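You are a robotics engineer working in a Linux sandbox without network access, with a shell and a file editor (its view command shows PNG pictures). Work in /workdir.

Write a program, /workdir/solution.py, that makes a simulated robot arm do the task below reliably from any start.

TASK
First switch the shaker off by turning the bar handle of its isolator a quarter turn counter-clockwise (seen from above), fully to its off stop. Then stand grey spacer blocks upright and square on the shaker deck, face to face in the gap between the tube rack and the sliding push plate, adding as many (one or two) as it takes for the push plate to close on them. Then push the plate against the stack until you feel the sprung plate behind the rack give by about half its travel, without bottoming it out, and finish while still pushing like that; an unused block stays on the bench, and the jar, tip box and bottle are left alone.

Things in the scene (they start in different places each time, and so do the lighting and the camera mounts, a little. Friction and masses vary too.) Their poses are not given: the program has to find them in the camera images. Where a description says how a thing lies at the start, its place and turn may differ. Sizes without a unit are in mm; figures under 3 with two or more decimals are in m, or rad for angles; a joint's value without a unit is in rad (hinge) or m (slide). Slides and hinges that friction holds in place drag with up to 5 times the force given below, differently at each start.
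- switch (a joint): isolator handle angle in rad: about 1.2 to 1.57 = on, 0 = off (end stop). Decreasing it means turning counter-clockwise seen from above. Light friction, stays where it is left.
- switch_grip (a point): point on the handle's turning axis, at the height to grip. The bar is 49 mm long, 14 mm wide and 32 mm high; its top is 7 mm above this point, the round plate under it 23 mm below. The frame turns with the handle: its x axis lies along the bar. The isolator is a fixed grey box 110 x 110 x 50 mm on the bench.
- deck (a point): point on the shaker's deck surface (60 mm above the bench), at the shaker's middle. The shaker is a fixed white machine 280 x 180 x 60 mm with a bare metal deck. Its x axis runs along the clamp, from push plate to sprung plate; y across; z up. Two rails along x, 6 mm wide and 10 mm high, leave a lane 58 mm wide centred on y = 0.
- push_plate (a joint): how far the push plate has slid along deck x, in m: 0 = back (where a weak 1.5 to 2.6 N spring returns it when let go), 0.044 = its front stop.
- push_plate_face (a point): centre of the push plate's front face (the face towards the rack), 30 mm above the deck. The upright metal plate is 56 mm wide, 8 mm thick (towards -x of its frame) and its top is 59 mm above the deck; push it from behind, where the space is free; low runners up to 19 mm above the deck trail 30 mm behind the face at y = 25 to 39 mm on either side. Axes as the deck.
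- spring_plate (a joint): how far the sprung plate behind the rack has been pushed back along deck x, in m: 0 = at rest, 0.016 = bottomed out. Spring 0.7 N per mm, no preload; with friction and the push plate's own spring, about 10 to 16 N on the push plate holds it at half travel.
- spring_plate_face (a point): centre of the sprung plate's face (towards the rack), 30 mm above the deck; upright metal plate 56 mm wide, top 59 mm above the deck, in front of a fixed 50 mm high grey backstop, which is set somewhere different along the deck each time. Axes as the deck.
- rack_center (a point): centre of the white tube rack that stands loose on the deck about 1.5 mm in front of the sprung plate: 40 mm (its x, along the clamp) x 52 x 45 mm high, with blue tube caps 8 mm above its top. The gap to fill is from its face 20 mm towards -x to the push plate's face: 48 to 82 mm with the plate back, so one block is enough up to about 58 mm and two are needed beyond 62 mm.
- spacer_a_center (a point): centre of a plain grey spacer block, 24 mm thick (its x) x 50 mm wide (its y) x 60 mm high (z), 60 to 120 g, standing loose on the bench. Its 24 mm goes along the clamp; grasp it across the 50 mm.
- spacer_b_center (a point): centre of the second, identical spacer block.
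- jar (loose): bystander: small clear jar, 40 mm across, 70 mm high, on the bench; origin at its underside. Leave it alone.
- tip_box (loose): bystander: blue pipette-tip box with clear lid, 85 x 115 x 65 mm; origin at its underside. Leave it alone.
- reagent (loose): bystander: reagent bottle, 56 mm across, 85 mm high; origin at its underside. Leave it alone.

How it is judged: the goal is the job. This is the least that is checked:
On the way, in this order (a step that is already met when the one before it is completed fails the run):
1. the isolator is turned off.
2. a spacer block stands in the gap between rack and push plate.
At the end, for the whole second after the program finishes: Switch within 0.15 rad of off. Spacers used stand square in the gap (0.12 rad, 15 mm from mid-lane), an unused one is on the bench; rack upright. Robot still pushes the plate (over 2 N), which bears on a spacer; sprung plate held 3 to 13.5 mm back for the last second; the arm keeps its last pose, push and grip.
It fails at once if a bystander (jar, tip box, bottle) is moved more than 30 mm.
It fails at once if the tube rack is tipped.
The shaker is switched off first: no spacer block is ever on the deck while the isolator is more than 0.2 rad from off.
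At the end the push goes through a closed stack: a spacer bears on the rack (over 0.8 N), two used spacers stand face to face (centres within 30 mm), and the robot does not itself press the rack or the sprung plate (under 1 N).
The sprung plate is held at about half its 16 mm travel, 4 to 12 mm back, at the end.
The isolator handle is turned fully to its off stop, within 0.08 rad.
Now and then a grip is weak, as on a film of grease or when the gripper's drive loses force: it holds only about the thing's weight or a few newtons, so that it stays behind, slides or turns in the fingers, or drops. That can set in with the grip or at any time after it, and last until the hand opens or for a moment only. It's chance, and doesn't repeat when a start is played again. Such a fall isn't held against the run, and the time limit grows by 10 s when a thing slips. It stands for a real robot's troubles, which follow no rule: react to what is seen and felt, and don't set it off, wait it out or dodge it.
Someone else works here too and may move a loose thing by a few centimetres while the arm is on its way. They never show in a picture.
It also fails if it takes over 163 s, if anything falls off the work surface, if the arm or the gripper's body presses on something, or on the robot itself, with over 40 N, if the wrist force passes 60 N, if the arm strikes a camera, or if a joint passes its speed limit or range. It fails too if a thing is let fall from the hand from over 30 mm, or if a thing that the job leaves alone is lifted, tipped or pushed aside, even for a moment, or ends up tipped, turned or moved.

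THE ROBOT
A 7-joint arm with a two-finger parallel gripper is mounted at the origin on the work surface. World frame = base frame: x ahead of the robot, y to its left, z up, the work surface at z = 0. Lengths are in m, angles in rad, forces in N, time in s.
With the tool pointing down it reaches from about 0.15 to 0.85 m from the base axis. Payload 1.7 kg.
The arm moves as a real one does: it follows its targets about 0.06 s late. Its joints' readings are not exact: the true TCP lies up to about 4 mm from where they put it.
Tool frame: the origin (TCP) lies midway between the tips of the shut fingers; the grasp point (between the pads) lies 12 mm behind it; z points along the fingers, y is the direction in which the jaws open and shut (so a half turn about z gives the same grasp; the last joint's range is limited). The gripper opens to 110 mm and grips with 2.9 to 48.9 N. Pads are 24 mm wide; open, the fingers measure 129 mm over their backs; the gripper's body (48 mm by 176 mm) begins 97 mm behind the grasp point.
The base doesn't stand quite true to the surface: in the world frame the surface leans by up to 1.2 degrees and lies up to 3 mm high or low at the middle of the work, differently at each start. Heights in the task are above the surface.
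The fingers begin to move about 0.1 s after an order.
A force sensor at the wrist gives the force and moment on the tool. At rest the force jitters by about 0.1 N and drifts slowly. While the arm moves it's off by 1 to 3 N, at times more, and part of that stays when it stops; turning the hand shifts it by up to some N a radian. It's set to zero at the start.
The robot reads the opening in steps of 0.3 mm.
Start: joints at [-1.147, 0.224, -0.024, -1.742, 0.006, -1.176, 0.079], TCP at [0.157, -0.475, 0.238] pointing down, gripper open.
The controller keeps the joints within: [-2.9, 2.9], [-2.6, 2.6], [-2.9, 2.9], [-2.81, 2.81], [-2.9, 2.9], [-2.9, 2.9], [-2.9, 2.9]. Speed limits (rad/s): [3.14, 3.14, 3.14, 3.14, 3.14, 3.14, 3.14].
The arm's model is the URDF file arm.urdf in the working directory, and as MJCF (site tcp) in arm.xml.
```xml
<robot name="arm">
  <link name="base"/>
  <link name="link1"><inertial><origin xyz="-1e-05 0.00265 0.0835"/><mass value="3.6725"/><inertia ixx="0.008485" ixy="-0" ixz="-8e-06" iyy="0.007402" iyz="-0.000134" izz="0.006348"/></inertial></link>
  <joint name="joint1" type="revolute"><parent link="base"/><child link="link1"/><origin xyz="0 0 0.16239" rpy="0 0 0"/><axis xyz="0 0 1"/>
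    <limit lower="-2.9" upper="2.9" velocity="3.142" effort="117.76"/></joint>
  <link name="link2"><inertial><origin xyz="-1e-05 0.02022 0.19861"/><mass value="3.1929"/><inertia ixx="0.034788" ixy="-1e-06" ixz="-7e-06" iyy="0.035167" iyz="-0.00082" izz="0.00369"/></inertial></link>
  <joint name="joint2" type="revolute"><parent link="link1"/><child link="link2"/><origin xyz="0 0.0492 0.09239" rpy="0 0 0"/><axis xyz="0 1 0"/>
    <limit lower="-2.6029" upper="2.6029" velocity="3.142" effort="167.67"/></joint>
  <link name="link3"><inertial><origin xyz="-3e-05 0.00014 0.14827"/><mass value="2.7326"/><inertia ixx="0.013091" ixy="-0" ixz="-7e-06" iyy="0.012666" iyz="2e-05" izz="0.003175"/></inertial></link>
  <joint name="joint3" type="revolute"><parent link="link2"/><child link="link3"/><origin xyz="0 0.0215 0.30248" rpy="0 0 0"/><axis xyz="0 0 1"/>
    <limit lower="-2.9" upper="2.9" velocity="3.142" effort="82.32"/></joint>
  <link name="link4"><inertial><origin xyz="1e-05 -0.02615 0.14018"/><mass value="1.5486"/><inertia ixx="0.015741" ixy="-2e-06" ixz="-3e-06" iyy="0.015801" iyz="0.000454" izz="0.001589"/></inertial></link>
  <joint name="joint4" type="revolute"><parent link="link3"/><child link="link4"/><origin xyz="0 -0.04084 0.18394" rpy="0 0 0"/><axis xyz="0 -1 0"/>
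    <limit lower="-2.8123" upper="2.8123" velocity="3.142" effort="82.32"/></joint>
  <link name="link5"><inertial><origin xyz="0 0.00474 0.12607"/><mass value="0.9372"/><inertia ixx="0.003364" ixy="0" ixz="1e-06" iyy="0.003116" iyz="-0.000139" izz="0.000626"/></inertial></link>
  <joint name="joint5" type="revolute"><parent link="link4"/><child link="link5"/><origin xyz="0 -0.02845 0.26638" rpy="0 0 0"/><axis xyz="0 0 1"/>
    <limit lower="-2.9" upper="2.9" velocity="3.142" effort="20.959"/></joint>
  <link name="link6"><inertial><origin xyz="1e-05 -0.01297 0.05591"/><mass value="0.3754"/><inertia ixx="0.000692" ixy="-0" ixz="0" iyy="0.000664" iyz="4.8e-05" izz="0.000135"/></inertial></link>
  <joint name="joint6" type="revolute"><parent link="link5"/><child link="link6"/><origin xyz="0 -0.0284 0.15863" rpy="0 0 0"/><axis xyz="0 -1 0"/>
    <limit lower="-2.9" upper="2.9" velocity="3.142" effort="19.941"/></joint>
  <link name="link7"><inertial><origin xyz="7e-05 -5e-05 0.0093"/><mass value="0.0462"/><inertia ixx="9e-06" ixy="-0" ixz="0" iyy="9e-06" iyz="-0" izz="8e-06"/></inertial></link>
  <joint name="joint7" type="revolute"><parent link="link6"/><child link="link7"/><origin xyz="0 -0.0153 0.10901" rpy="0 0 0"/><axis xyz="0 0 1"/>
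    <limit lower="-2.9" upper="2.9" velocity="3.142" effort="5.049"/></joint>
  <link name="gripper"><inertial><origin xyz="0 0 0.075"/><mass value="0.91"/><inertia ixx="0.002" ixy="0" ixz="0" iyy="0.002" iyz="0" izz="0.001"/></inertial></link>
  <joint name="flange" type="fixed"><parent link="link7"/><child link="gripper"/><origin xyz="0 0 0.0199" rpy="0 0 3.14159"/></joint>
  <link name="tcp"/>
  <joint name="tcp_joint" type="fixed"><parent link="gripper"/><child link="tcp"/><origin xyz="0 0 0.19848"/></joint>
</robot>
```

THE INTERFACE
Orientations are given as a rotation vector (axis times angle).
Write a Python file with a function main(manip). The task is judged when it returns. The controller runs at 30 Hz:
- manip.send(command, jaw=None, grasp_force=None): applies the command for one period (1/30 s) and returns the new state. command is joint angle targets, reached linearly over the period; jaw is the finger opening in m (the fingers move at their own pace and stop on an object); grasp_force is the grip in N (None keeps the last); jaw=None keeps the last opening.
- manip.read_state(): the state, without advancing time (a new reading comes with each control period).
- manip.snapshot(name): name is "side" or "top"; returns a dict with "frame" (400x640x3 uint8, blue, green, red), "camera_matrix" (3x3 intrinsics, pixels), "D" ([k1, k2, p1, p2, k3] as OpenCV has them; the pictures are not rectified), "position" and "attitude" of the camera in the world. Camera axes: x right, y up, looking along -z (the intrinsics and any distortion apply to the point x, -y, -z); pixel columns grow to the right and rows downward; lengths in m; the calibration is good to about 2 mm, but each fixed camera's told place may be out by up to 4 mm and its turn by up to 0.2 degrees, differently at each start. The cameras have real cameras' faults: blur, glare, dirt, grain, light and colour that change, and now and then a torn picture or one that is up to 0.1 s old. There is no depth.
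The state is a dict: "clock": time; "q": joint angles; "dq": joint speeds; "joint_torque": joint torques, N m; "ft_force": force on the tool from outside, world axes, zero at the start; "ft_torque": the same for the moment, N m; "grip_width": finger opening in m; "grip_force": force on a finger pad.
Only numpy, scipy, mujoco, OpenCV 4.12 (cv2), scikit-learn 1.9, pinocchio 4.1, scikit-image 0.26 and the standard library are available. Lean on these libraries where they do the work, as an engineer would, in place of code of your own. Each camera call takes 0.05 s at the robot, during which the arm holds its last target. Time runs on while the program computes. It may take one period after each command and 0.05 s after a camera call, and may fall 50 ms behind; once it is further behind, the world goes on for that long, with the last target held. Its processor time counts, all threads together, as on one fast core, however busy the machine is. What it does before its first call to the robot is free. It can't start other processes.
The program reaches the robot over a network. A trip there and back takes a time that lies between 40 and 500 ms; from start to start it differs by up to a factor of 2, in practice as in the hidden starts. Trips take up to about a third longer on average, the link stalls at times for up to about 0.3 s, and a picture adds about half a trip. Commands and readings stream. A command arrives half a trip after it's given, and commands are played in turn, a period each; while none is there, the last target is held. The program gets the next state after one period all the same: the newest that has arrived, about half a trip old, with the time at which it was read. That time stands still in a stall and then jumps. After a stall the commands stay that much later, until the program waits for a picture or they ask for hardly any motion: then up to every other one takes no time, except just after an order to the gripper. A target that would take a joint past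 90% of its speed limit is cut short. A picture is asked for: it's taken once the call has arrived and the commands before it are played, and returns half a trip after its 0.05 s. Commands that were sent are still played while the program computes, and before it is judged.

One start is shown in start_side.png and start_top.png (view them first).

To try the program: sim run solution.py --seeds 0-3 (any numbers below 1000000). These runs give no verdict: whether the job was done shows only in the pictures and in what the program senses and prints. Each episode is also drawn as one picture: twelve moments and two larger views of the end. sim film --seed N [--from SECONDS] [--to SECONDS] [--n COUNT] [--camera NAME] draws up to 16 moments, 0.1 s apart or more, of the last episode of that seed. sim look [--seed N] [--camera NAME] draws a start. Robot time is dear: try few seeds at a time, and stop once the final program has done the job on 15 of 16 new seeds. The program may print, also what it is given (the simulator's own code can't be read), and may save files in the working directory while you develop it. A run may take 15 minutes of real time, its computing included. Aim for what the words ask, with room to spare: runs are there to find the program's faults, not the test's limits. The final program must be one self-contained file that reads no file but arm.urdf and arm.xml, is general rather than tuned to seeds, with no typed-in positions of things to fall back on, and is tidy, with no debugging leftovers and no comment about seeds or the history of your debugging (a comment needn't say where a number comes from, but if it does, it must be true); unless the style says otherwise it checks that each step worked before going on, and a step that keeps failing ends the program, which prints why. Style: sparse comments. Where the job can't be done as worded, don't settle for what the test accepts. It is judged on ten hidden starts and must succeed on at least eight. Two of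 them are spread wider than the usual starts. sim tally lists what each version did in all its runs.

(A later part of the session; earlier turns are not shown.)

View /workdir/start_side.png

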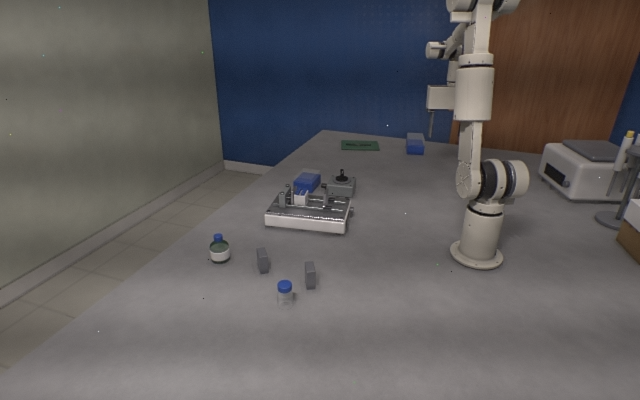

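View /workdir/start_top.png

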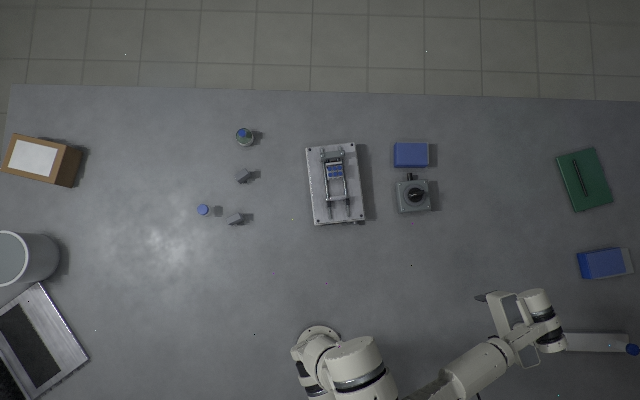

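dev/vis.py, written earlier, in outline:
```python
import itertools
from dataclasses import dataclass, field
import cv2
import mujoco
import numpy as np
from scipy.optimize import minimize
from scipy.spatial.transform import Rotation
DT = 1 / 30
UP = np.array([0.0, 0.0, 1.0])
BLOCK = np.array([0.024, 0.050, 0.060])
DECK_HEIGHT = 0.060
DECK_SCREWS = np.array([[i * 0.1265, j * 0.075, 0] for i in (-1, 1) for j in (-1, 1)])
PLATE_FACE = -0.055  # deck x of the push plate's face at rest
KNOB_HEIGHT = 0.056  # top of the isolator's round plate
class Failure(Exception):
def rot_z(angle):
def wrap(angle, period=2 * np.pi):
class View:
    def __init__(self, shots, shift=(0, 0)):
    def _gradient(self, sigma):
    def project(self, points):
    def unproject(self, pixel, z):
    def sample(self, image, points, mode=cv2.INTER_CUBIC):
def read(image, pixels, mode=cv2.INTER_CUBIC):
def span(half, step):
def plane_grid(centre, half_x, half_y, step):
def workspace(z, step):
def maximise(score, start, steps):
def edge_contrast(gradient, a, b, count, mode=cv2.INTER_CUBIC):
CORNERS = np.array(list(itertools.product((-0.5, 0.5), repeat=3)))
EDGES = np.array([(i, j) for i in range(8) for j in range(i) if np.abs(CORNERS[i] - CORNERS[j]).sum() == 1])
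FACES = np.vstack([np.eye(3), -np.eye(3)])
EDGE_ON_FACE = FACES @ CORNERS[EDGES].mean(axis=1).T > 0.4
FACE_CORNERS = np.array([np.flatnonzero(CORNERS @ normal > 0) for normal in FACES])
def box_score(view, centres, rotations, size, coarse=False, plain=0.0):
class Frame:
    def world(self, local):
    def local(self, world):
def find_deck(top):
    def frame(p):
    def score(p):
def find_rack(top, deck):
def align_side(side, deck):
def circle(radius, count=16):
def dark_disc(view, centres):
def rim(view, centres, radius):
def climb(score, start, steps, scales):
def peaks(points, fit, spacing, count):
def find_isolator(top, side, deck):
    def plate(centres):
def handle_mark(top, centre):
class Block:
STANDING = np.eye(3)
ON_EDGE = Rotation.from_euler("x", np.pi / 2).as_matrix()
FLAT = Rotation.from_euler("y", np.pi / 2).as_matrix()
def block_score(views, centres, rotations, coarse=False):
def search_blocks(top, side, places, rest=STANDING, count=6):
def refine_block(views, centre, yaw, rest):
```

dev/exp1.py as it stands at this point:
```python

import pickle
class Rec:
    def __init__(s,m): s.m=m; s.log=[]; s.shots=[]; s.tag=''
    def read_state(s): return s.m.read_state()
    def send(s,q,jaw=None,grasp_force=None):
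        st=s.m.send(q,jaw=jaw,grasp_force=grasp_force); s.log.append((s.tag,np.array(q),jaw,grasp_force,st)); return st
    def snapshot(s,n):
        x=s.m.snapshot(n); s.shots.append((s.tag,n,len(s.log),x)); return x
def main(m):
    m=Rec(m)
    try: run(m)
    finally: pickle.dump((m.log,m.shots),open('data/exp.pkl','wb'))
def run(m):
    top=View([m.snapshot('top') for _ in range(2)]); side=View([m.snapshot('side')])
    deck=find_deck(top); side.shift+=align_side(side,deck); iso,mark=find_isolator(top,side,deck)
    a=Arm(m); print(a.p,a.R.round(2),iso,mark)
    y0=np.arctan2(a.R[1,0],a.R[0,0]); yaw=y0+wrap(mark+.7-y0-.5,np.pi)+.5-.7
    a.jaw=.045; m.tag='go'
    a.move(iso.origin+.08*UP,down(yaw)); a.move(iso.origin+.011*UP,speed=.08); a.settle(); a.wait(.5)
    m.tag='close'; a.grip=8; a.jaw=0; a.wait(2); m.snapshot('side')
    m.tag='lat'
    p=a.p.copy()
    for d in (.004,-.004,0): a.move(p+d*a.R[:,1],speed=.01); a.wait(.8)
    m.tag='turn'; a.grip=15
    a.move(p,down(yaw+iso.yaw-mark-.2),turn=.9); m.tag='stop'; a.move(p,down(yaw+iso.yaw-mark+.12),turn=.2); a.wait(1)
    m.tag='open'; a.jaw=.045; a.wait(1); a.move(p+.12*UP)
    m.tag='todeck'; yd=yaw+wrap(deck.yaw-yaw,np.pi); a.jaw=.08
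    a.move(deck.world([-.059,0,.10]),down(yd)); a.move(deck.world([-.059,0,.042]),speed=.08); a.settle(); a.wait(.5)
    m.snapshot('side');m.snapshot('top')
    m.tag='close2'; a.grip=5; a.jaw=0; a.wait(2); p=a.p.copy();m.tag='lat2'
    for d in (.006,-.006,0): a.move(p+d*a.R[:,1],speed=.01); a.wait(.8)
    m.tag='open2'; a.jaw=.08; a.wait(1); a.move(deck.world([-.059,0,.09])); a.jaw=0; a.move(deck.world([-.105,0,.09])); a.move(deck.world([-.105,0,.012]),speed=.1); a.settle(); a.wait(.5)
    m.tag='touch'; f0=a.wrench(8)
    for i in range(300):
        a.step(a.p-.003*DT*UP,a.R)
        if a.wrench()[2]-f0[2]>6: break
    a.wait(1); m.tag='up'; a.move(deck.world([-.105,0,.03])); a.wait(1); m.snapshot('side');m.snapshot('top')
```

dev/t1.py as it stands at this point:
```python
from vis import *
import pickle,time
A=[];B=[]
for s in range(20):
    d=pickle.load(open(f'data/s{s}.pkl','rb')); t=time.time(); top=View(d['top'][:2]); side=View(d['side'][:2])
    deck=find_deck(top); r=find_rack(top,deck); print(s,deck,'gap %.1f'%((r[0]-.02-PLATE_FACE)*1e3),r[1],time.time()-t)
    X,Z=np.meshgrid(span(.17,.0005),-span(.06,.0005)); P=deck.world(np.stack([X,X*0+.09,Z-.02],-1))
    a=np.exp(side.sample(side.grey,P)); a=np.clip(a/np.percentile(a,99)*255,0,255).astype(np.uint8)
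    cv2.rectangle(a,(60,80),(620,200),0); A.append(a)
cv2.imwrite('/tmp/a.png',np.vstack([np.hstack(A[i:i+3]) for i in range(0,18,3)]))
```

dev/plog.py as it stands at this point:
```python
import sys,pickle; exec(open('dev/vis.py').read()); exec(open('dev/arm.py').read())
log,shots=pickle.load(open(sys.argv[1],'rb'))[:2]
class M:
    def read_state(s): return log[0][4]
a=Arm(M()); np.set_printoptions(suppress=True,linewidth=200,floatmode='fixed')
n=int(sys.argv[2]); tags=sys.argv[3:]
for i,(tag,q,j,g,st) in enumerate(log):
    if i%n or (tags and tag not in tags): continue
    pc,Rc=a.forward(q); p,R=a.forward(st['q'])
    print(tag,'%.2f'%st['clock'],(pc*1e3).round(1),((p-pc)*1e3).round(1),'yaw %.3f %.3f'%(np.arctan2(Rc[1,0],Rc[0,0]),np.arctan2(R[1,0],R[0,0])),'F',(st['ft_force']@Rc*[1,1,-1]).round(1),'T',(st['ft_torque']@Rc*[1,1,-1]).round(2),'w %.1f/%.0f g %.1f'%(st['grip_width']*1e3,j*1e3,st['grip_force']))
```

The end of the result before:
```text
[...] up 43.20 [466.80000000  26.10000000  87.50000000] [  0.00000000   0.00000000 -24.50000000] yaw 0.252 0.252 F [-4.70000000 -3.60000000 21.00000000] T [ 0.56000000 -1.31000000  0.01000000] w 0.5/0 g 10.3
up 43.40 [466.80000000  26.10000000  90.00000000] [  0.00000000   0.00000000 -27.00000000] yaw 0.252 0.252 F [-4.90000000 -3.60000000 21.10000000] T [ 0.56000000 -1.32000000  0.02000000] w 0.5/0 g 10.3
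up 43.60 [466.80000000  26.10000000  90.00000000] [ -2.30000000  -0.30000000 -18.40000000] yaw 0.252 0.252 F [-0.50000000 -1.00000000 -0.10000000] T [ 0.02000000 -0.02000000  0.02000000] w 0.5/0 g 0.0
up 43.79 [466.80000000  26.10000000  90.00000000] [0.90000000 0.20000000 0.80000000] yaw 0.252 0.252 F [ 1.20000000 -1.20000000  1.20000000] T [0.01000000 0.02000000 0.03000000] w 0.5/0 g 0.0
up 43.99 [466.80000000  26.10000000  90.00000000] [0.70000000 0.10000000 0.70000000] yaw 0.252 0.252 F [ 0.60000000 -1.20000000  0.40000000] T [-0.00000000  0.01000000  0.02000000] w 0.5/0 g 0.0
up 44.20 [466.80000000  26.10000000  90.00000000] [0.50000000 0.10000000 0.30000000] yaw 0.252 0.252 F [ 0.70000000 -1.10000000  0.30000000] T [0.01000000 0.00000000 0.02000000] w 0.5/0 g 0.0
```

```bash
cd /workdir; sed -i "s/floatmode='fixed'/precision=2/" dev/plog.py; python dev/plog.py data/exp.pkl 6 turn stop open close2 | cut -d' ' -f1-2,5- ; python - <<'E'
import pickle,cv2,numpy as np
log,shots=pickle.load(open('data/exp.pkl','rb'))
T=[]
for tag,n,i,x in shots[3:]:
    im=x['frame'][60:260,200:440] if n=='side' else x['frame'][80:280,200:440]
    T.append(cv2.resize(im,None,fx=2.6,fy=2.6,interpolation=cv2.INTER_CUBIC))
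T.append(T[0]*0)
cv2.imwrite('/tmp/a.png',np.vstack([np.hstack(T[:3]),np.hstack(T[3:])]))
E
```

View /tmp/a.png

```text
turn 14.29  -246.8   68.7] [-2.2 -1.7 -0.2] yaw -0.826 -0.843 F [-3.1  3.7 -4.2] T [-0.95 -0.65 -0.  ] w 13.9/0 g 8.0
turn 14.50  -246.8   68.7] [-2.2 -1.7 -0.2] yaw -0.751 -0.843 F [-3.5  3.6 -4.4] T [-0.9  -0.72 -0.  ] w 13.9/0 g 8.0
turn 14.70  -246.8   68.7] [-2.2 -1.7 -0.2] yaw -0.629 -0.843 F [-3.7  3.2 -4.3] T [-0.87 -0.87 -0.02] w 13.9/0 g 14.9
turn 14.89  -246.8   68.7] [-2.3 -1.8 -0.2] yaw -0.473 -0.810 F [-4.7  3.9 -2.6] T [-0.95 -1.2  -0.19] w 13.9/0 g 15.0
turn 15.10  -246.8   68.7] [-2.8 -2.3 -0.2] yaw -0.300 -0.715 F [-7.1  6.3 -2. ] T [-1.3  -1.6  -0.22] w 13.9/0 g 15.0
turn 15.30  -246.8   68.7] [-3.4 -3.1 -0.2] yaw -0.125 -0.580 F [-9.   4.9 -3.2] T [-1.31 -1.96 -0.22] w 13.9/0 g 15.0
turn 15.50  -246.8   68.7] [-4.  -4.1 -0.1] yaw 0.038 -0.417 F [-8.9  6.2 -5. ] T [-1.45 -2.12 -0.21] w 13.9/0 g 15.0
turn 15.69  -246.8   68.7] [-4.4 -5.2 -0.1] yaw 0.174 -0.250 F [-10.    7.5 -10.2] T [-1.74 -2.21 -0.22] w 13.9/0 g 15.0
turn 15.90  -246.8   68.7] [-4.7 -6.5 -0.1] yaw 0.266 -0.071 F [-10.4   9.9 -13.3] T [-2.05 -2.38 -0.22] w 13.9/0 g 15.0
turn 16.10  -246.8   68.7] [-4.7 -7.7 -0. ] yaw 0.300 0.083 F [-11.7  12.4 -16.4] T [-2.5  -2.41 -0.24] w 13.9/0 g 15.0
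stop 16.30  -246.8   68.7] [-4.6 -8.5 -0. ] yaw 0.306 0.204 F [ -9.8  13.1 -15.8] T [-2.87 -2.31 -0.24] w 13.9/0 g 15.0
stop 16.50  -246.8   68.7] [-4.5 -9.1 -0. ] yaw 0.323 0.276 F [-10.1  14.9 -16.7] T [-3.07 -2.28 -0.24] w 13.9/0 g 15.0
stop 16.69  -246.8   68.7] [-4.4 -9.2 -0. ] yaw 0.349 0.293 F [-10.   14.8 -16.3] T [-3.05 -2.34 -0.23] w 13.9/0 g 15.0
stop 16.90  -246.8   68.7] [-4.4 -9.2 -0. ] yaw 0.381 0.303 F [-10.5  14.9 -16.8] T [-3.04 -2.45 -0.24] w 13.9/0 g 15.0
stop 17.09  -246.8   68.7] [-4.4 -9.4 -0. ] yaw 0.418 0.323 F [-11.3  14.9 -17.6] T [-3.08 -2.59 -0.26] w 13.9/0 g 15.0
stop 17.29  -246.8   68.7] [-4.3 -9.6 -0. ] yaw 0.457 0.350 F [-11.5  15.3 -17.4] T [-3.07 -2.65 -0.25] w 13.9/0 g 15.0
stop 17.48  -246.8   68.7] [-4.2 -9.8 -0. ] yaw 0.496 0.383 F [-11.5  15.3 -18.3] T [-3.07 -2.72 -0.24] w 13.9/0 g 15.0
stop 17.70  -246.8   68.7] [ -4.1 -10.1  -0. ] yaw 0.533 0.423 F [-11.9  15.1 -18.4] T [-3.16 -2.84 -0.25] w 13.9/0 g 15.1
stop 17.89  -246.8   68.7] [ -4.  -10.3  -0. ] yaw 0.566 0.461 F [-11.9  15.7 -18.6] T [-3.2  -2.87 -0.25] w 13.9/0 g 15.1
stop 18.09  -246.8   68.7] [ -4.  -10.5  -0. ] yaw 0.593 0.499 F [-13.2  15.6 -18.1] T [-3.14 -3.05 -0.42] w 14.2/0 g 15.3
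stop 18.30  -246.8   68.7] [ -4.1 -10.6  -0. ] yaw 0.612 0.535 F [-14.3  13.  -16.6] T [-2.75 -3.31 -0.5 ] w 15.0/0 g 15.9
stop 18.50  -246.8   68.7] [ -4.3 -10.7  -0. ] yaw 0.620 0.566 F [-15.2  12.3 -15.4] T [-2.66 -3.37 -0.54] w 15.5/0 g 16.5
stop 18.69  -246.8   68.7] [ -4.5 -10.8   0. ] yaw 0.620 0.589 F [-15.4  12.8 -15. ] T [-2.65 -3.47 -0.58] w 16.1/0 g 17.0
stop 18.90  -246.8   68.7] [ -4.6 -10.8   0. ] yaw 0.620 0.604 F [-15.4  12.3 -14.7] T [-2.57 -3.44 -0.6 ] w 16.3/0 g 17.4
stop 19.09  -246.8   68.7] [ -4.6 -10.8   0. ] yaw 0.620 0.609 F [-15.4  12.4 -15.1] T [-2.6  -3.43 -0.62] w 16.6/0 g 17.5
stop 19.30  -246.8   68.7] [ -4.6 -10.8   0. ] yaw 0.620 0.609 F [-15.4  12.4 -15.1] T [-2.6  -3.43 -0.62] w 16.6/0 g 17.5
stop 19.50  -246.8   68.7] [ -4.6 -10.8   0. ] yaw 0.620 0.609 F [-15.4  12.3 -15. ] T [-2.6  -3.42 -0.61] w 16.6/0 g 17.5
open 19.70  -246.8   68.7] [ -4.6 -10.8   0. ] yaw 0.620 0.609 F [-15.3  12.5 -15. ] T [-2.58 -3.43 -0.62] w 16.6/45 g 17.5
open 19.90  -246.8   68.7] [ -4.6 -10.8   0. ] yaw 0.620 0.609 F [-15.4  12.3 -15.2] T [-2.59 -3.41 -0.62] w 16.6/45 g 17.5
open 20.09  -246.8   68.7] [ -4.6 -10.8   0. ] yaw 0.620 0.609 F [-15.3  12.4 -15.1] T [-2.59 -3.43 -0.61] w 16.6/45 g 17.5
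open 20.28  -246.8   68.7] [ 1.1 -1.9  0.9] yaw 0.620 0.618 F [ 1.2 -1.8 -0.1] T [0.03 0.03 0.03] w 37.8/45 g 0.0
open 20.49  -246.8   68.7] [ 1.4 -0.6  0.9] yaw 0.620 0.620 F [ 1.  -1.2 -0.2] T [0.01 0.01 0.02] w 45.0/45 g 0.0
open 20.70  -246.8   85.9] [  0.6  -0.2 -16.7] yaw 0.620 0.620 F [ 1.  -1.   0.3] T [0.   0.01 0.02] w 45.0/45 g 0.0
open 20.90  -246.8  133. ] [  0.4   0.2 -64. ] yaw 0.620 0.621 F [ 0.6 -0.8 -0. ] T [0.   0.01 0.02] w 45.0/45 g 0.0
open 21.10  -246.8  177.3] [  -0.4    0.6 -107.7] yaw 0.620 0.621 F [ 1.2 -0.8 -0.8] T [-0.01  0.01  0.02] w 45.0/45 g 0.0
close2 26.20 37.6 102. ] [-0.1 -0.1 -0. ] yaw 0.252 0.252 F [ 0.6 -1.3  0. ] T [0.01 0.01 0.02] w 80.1/0 g 0.0
close2 26.38 37.6 102. ] [-0.1 -0.1 -0. ] yaw 0.252 0.252 F [ 0.5 -1.3  0.1] T [0.01 0.01 0.03] w 80.1/0 g 0.0
close2 26.60 37.6 102. ] [-0.1 -0.1 -0. ] yaw 0.252 0.252 F [ 0.6 -1.3  0.1] T [0.01 0.   0.02] w 80.1/0 g 0.0
close2 26.80 37.6 102. ] [ 0.6 -2.9  0.1] yaw 0.252 0.253 F [  1.6   9.7 -10. ] T [-1.76  0.32  0.05] w 66.2/0 g 5.1
close2 26.99 37.6 102. ] [ 1.  -4.3  0.2] yaw 0.252 0.251 F [  3.3   8.7 -10.1] T [-1.69  0.51  0.09] w 63.2/0 g 5.0
close2 27.20 37.6 102. ] [ 1.  -4.3  0.2] yaw 0.252 0.251 F [  3.3   8.8 -10.1] T [-1.7   0.51  0.09] w 63.5/0 g 5.0
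close2 27.40 37.6 102. ] [ 1.  -4.3  0.2] yaw 0.252 0.251 F [  3.3   8.8 -10.1] T [-1.69  0.52  0.09] w 63.5/0 g 5.0
close2 27.59 37.6 102. ] [ 1.  -4.3  0.2] yaw 0.252 0.251 F [  3.3   8.9 -10.2] T [-1.7   0.51  0.09] w 63.5/0 g 5.0
close2 27.78 37.6 102. ] [ 1.  -4.3  0.2] yaw 0.252 0.251 F [  3.2   8.8 -10.1] T [-1.69  0.51  0.1 ] w 63.5/0 g 5.0
close2 28.00 37.6 102. ] [ 1.  -4.3  0.2] yaw 0.252 0.251 F [  3.2   8.8 -10.1] T [-1.7   0.51  0.08] w 63.5/0 g 5.0
```

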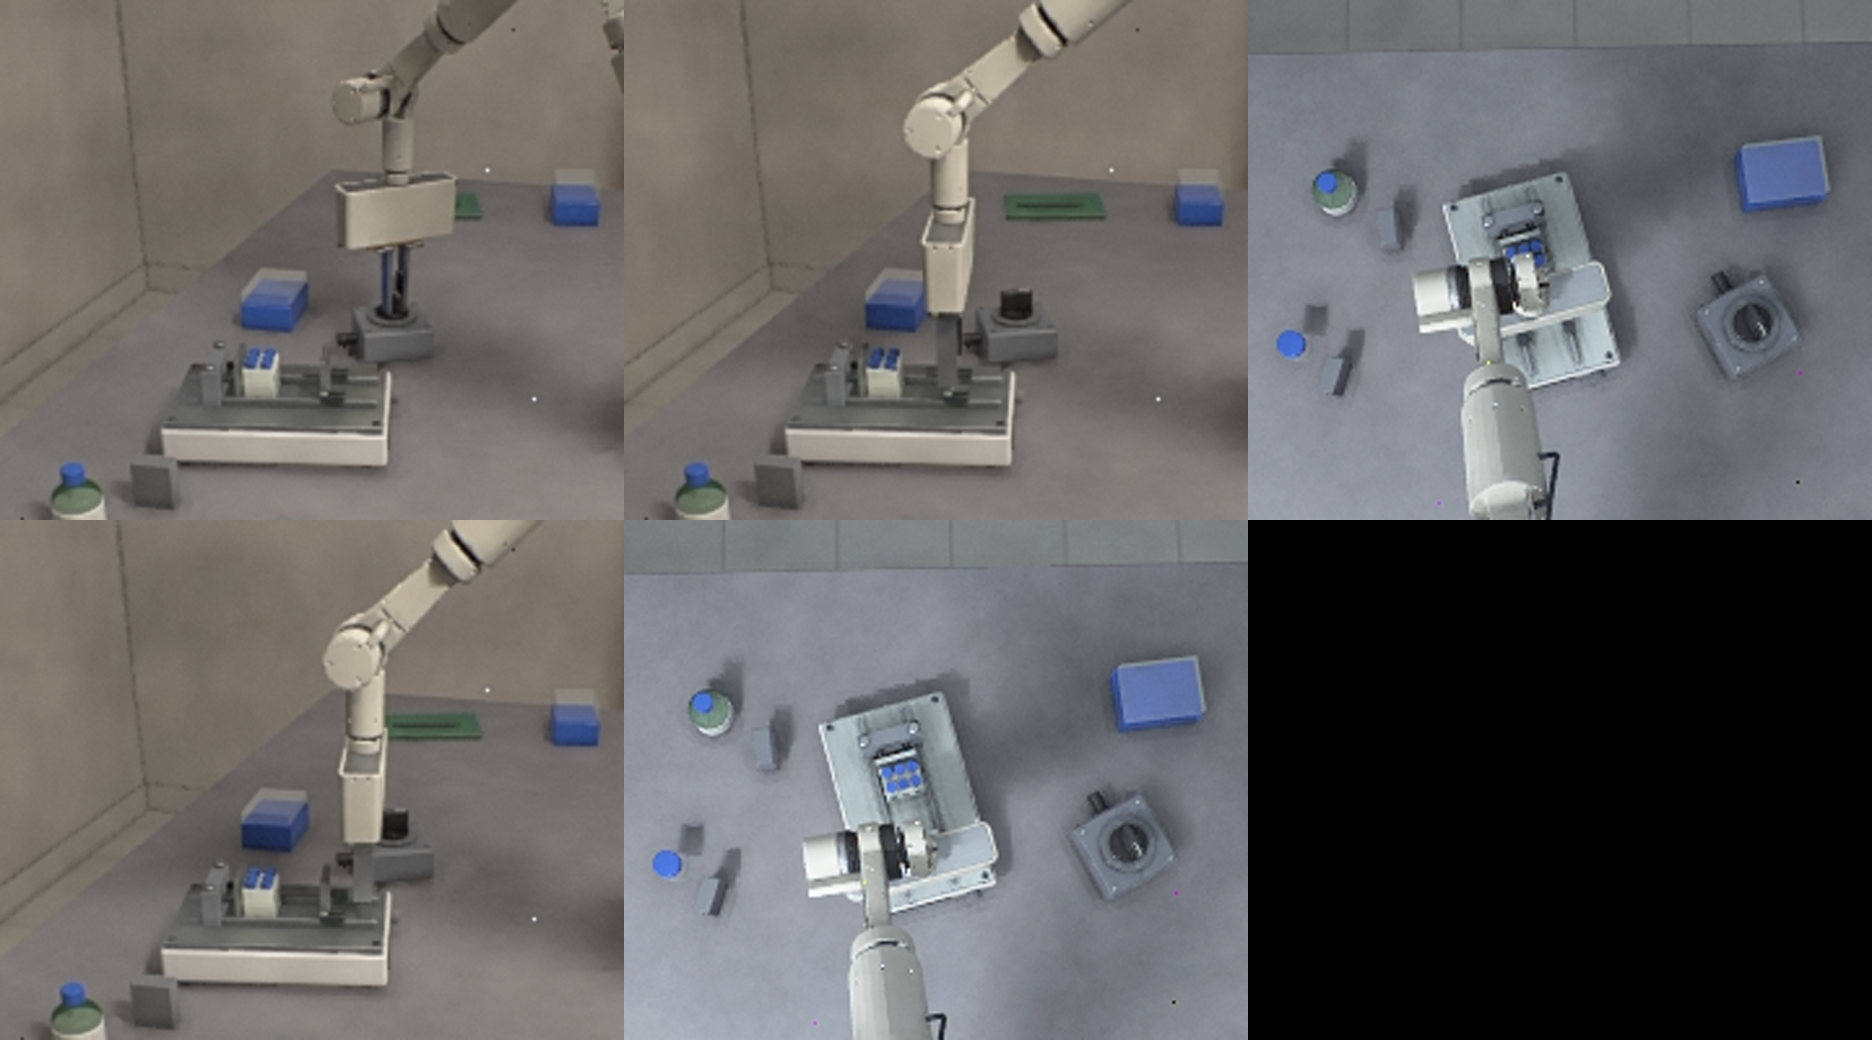

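```bash
cd /workdir; cat > dev/t3.py <<'E'
from vis import *
import pickle
for s in range(20):
    d=pickle.load(open(f'data/s{s}.pkl','rb'))
    for c in d:
        G=[View([x]).grey for x in d[c]]; M=np.median(G,0)
        for i,g in enumerate(G):
            r=[cv2.phaseCorrelate(g[y:y+50],M[y:y+50],cv2.createHanningWindow((640,50),cv2.CV_32F))[0] for y in range(0,400,50)] if 0 else None
            e=np.abs(cv2.GaussianBlur(g-M,(0,0),1)-cv2.GaussianBlur(g-M,(0,0),6)); 
            if (e>.06).sum()>30: print(s,c,i,(e>.06).sum(),np.flatnonzero((e>.06).sum(1)>2)[[0,-1]] if ((e>.06).sum(1)>2).any() else '')
    top=View(d['top'][:1]); deck=find_deck(top)
    b=cv2.GaussianBlur(top.blue,(0,0),1)
    n,lab,st,cen=cv2.connectedComponentsWithStats((b>.07).astype(np.uint8))
    o=[]
    for i in range(1,n):
        p=top.unproject(cen[i],.07)
        if st[i,4]>5 and abs(p[1])<.6 and .15<p[0]<.9: m=b[lab==i]; o.append((p[:2].round(2).tolist(),int(st[i,4]),int((m>m.max()/2).sum()),round(float(m.max()),2)))
    print(s,o)
E
python dev/t3.py
```

```text
0 top 2 103 [200 399]
0 [([0.71, -0.32], 932, 799, 0.33), ([0.69, 0.24], 77, 44, 0.39), ([0.63, -0.03], 162, 96, 0.33), ([0.42, 0.47], 129, 93, 0.31)]
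1 side 2 1101 [  0 185]
1 [([0.7, -0.29], 919, 783, 0.33), ([0.71, 0.33], 86, 50, 0.43), ([0.64, 0.06], 7, 7, 0.09), ([0.6, 0.06], 187, 111, 0.35), ([0.49, 0.37], 133, 85, 0.44)]
2 top 0 1666 [159 399]
2 top 1 1643 [152 399]
2 top 2 1578 [161 399]
2 [([0.73, 0.27], 74, 42, 0.43), ([0.65, -0.29], 892, 756, 0.35), ([0.6, 0.32], 122, 85, 0.34), ([0.6, -0.03], 179, 93, 0.36)]
3 side 0 60 [ 87 193]
3 side 1 53 [181 195]
3 side 2 49 [ 90 211]
3 top 0 433 [307 399]
3 top 1 476 [304 399]
3 top 2 445 [310 398]
3 [([0.68, -0.28], 911, 777, 0.29), ([0.67, 0.23], 60, 40, 0.29), ([0.6, 0.27], 109, 77, 0.31), ([0.57, -0.03], 163, 95, 0.3)]
4 side 0 1114 [  0 330]
4 side 1 428 [  0 300]
4 side 2 376 [  4 317]
4 top 0 76 [334 380]
4 top 2 52 [335 362]
4 [([0.69, -0.29], 888, 748, 0.33), ([0.69, 0.25], 78, 45, 0.39), ([0.64, -0.01], 164, 103, 0.33), ([0.6, 0.3], 122, 82, 0.36)]
5 [([0.7, -0.32], 905, 779, 0.32), ([0.66, 0.28], 67, 42, 0.38), ([0.61, 0.03], 184, 108, 0.33), ([0.47, 0.41], 122, 92, 0.28)]
6 top 0 2088 [  0 399]
6 top 1 1839 [ 21 399]
6 top 2 1965 [ 21 399]
6 [([0.69, 0.29], 75, 46, 0.42), ([0.65, -0.3], 895, 765, 0.3), ([0.66, -0.01], 11, 10, 0.14), ([0.63, -0.02], 180, 107, 0.34), ([0.57, 0.28], 133, 82, 0.46)]
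7 top 0 214 [315 394]
7 top 1 189 [311 399]
7 top 2 189 [312 390]
7 [([0.69, -0.3], 944, 775, 0.39), ([0.71, 0.23], 74, 46, 0.34), ([0.61, 0.04], 170, 108, 0.31), ([0.42, 0.23], 128, 84, 0.43)]
8 top 0 182 [311 399]
8 top 1 67 [330 398]
8 top 2 166 [195 399]
8 [([0.7, 0.26], 73, 47, 0.4), ([0.65, -0.35], 892, 763, 0.31), ([0.61, 0.06], 149, 96, 0.28), ([0.44, 0.38], 132, 85, 0.41)]
9 top 0 553 [157 399]
9 top 1 622 [159 399]
9 top 2 561 [155 399]
9 [([0.68, -0.27], 859, 744, 0.29), ([0.68, -0.02], 9, 9, 0.15), ([0.65, -0.01], 172, 105, 0.32), ([0.65, 0.22], 69, 39, 0.36), ([0.56, -0.25], 6, 6, 0.09), ([0.46, 0.41], 117, 84, 0.3)]
10 top 0 117 [356 397]
10 top 1 85 [368 393]
10 top 2 136 [345 395]
10 [([0.7, 0.25], 76, 44, 0.42), ([0.66, -0.32], 910, 778, 0.33), ([0.67, -0.06], 10, 9, 0.14), ([0.64, -0.04], 173, 103, 0.35), ([0.44, 0.39], 129, 87, 0.42)]
11 side 0 7792 [  0 384]
11 side 1 12848 [ 20 374]
11 side 2 5517 [ 10 361]
11 top 0 497 [346 399]
11 top 2 515 [285 399]
11 [([0.67, -0.32], 860, 744, 0.26), ([0.66, 0.28], 75, 44, 0.33), ([0.62, 0.35], 126, 81, 0.35), ([0.57, -0.0], 167, 111, 0.27), ([0.41, -0.19], 39, 39, 0.08)]
12 side 0 2744 [  0 233]
12 side 1 46 [ 45 205]
12 side 2 523 [  0 265]
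12 top 0 604 [317 399]
12 top 1 584 [320 399]
12 top 2 539 [319 399]
12 [([0.73, -0.28], 912, 753, 0.35), ([0.71, 0.28], 81, 47, 0.4), ([0.62, 0.36], 128, 87, 0.34), ([0.59, 0.04], 174, 97, 0.34)]
13 top 0 812 [170 399]
13 top 1 907 [144 399]
13 top 2 780 [176 399]
13 [([0.68, -0.24], 880, 764, 0.31), ([0.71, 0.31], 69, 41, 0.33), ([0.62, 0.04], 166, 92, 0.29), ([0.41, 0.3], 109, 87, 0.22)]
14 top 0 390 [305 392]
14 top 1 85 [337 391]
14 top 2 243 [182 399]
14 [([0.74, 0.23], 85, 45, 0.39), ([0.67, -0.25], 891, 758, 0.25), ([0.67, 0.02], 26, 26, 0.11), ([0.67, -0.01], 16, 16, 0.1), ([0.63, 0.0], 223, 135, 0.28), ([0.56, 0.27], 122, 82, 0.36), ([0.51, 0.0], 37, 37, 0.09), ([0.48, -0.43], 13, 13, 0.08), ([0.47, -0.45], 11, 11, 0.09)]
15 top 0 90 [316 375]
15 top 1 232 [315 386]
15 top 2 507 [314 399]
15 [([0.68, 0.29], 79, 43, 0.41), ([0.63, -0.26], 900, 673, 0.32), ([0.62, 0.03], 171, 110, 0.3), ([0.45, 0.38], 139, 93, 0.41)]
16 side 0 60 [157 203]
16 side 1 64 [168 202]
16 side 2 95 [155 204]
16 top 0 2652 [  0 399]
16 top 1 1708 [191 399]
16 top 2 1724 [255 399]
16 [([0.64, -0.28], 918, 775, 0.33), ([0.64, 0.26], 75, 42, 0.44), ([0.62, -0.01], 184, 107, 0.33), ([0.57, 0.32], 130, 84, 0.49)]
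17 side 0 36 [120 173]
17 side 1 88 [160 209]
17 side 2 82 [161 206]
17 [([0.69, -0.26], 923, 795, 0.32), ([0.7, 0.26], 80, 45, 0.41), ([0.65, -0.02], 11, 11, 0.12), ([0.62, -0.03], 185, 99, 0.35), ([0.45, 0.38], 122, 90, 0.31)]
18 [([0.73, 0.25], 83, 47, 0.46), ([0.67, -0.27], 904, 735, 0.38), ([0.62, 0.01], 183, 111, 0.38), ([0.35, 0.14], 128, 85, 0.4)]
19 top 1 78 [322 399]
19 [([0.74, 0.25], 73, 48, 0.33), ([0.68, -0.33], 882, 757, 0.29), ([0.6, 0.04], 157, 93, 0.28), ([0.46, 0.31], 125, 84, 0.41)]
```

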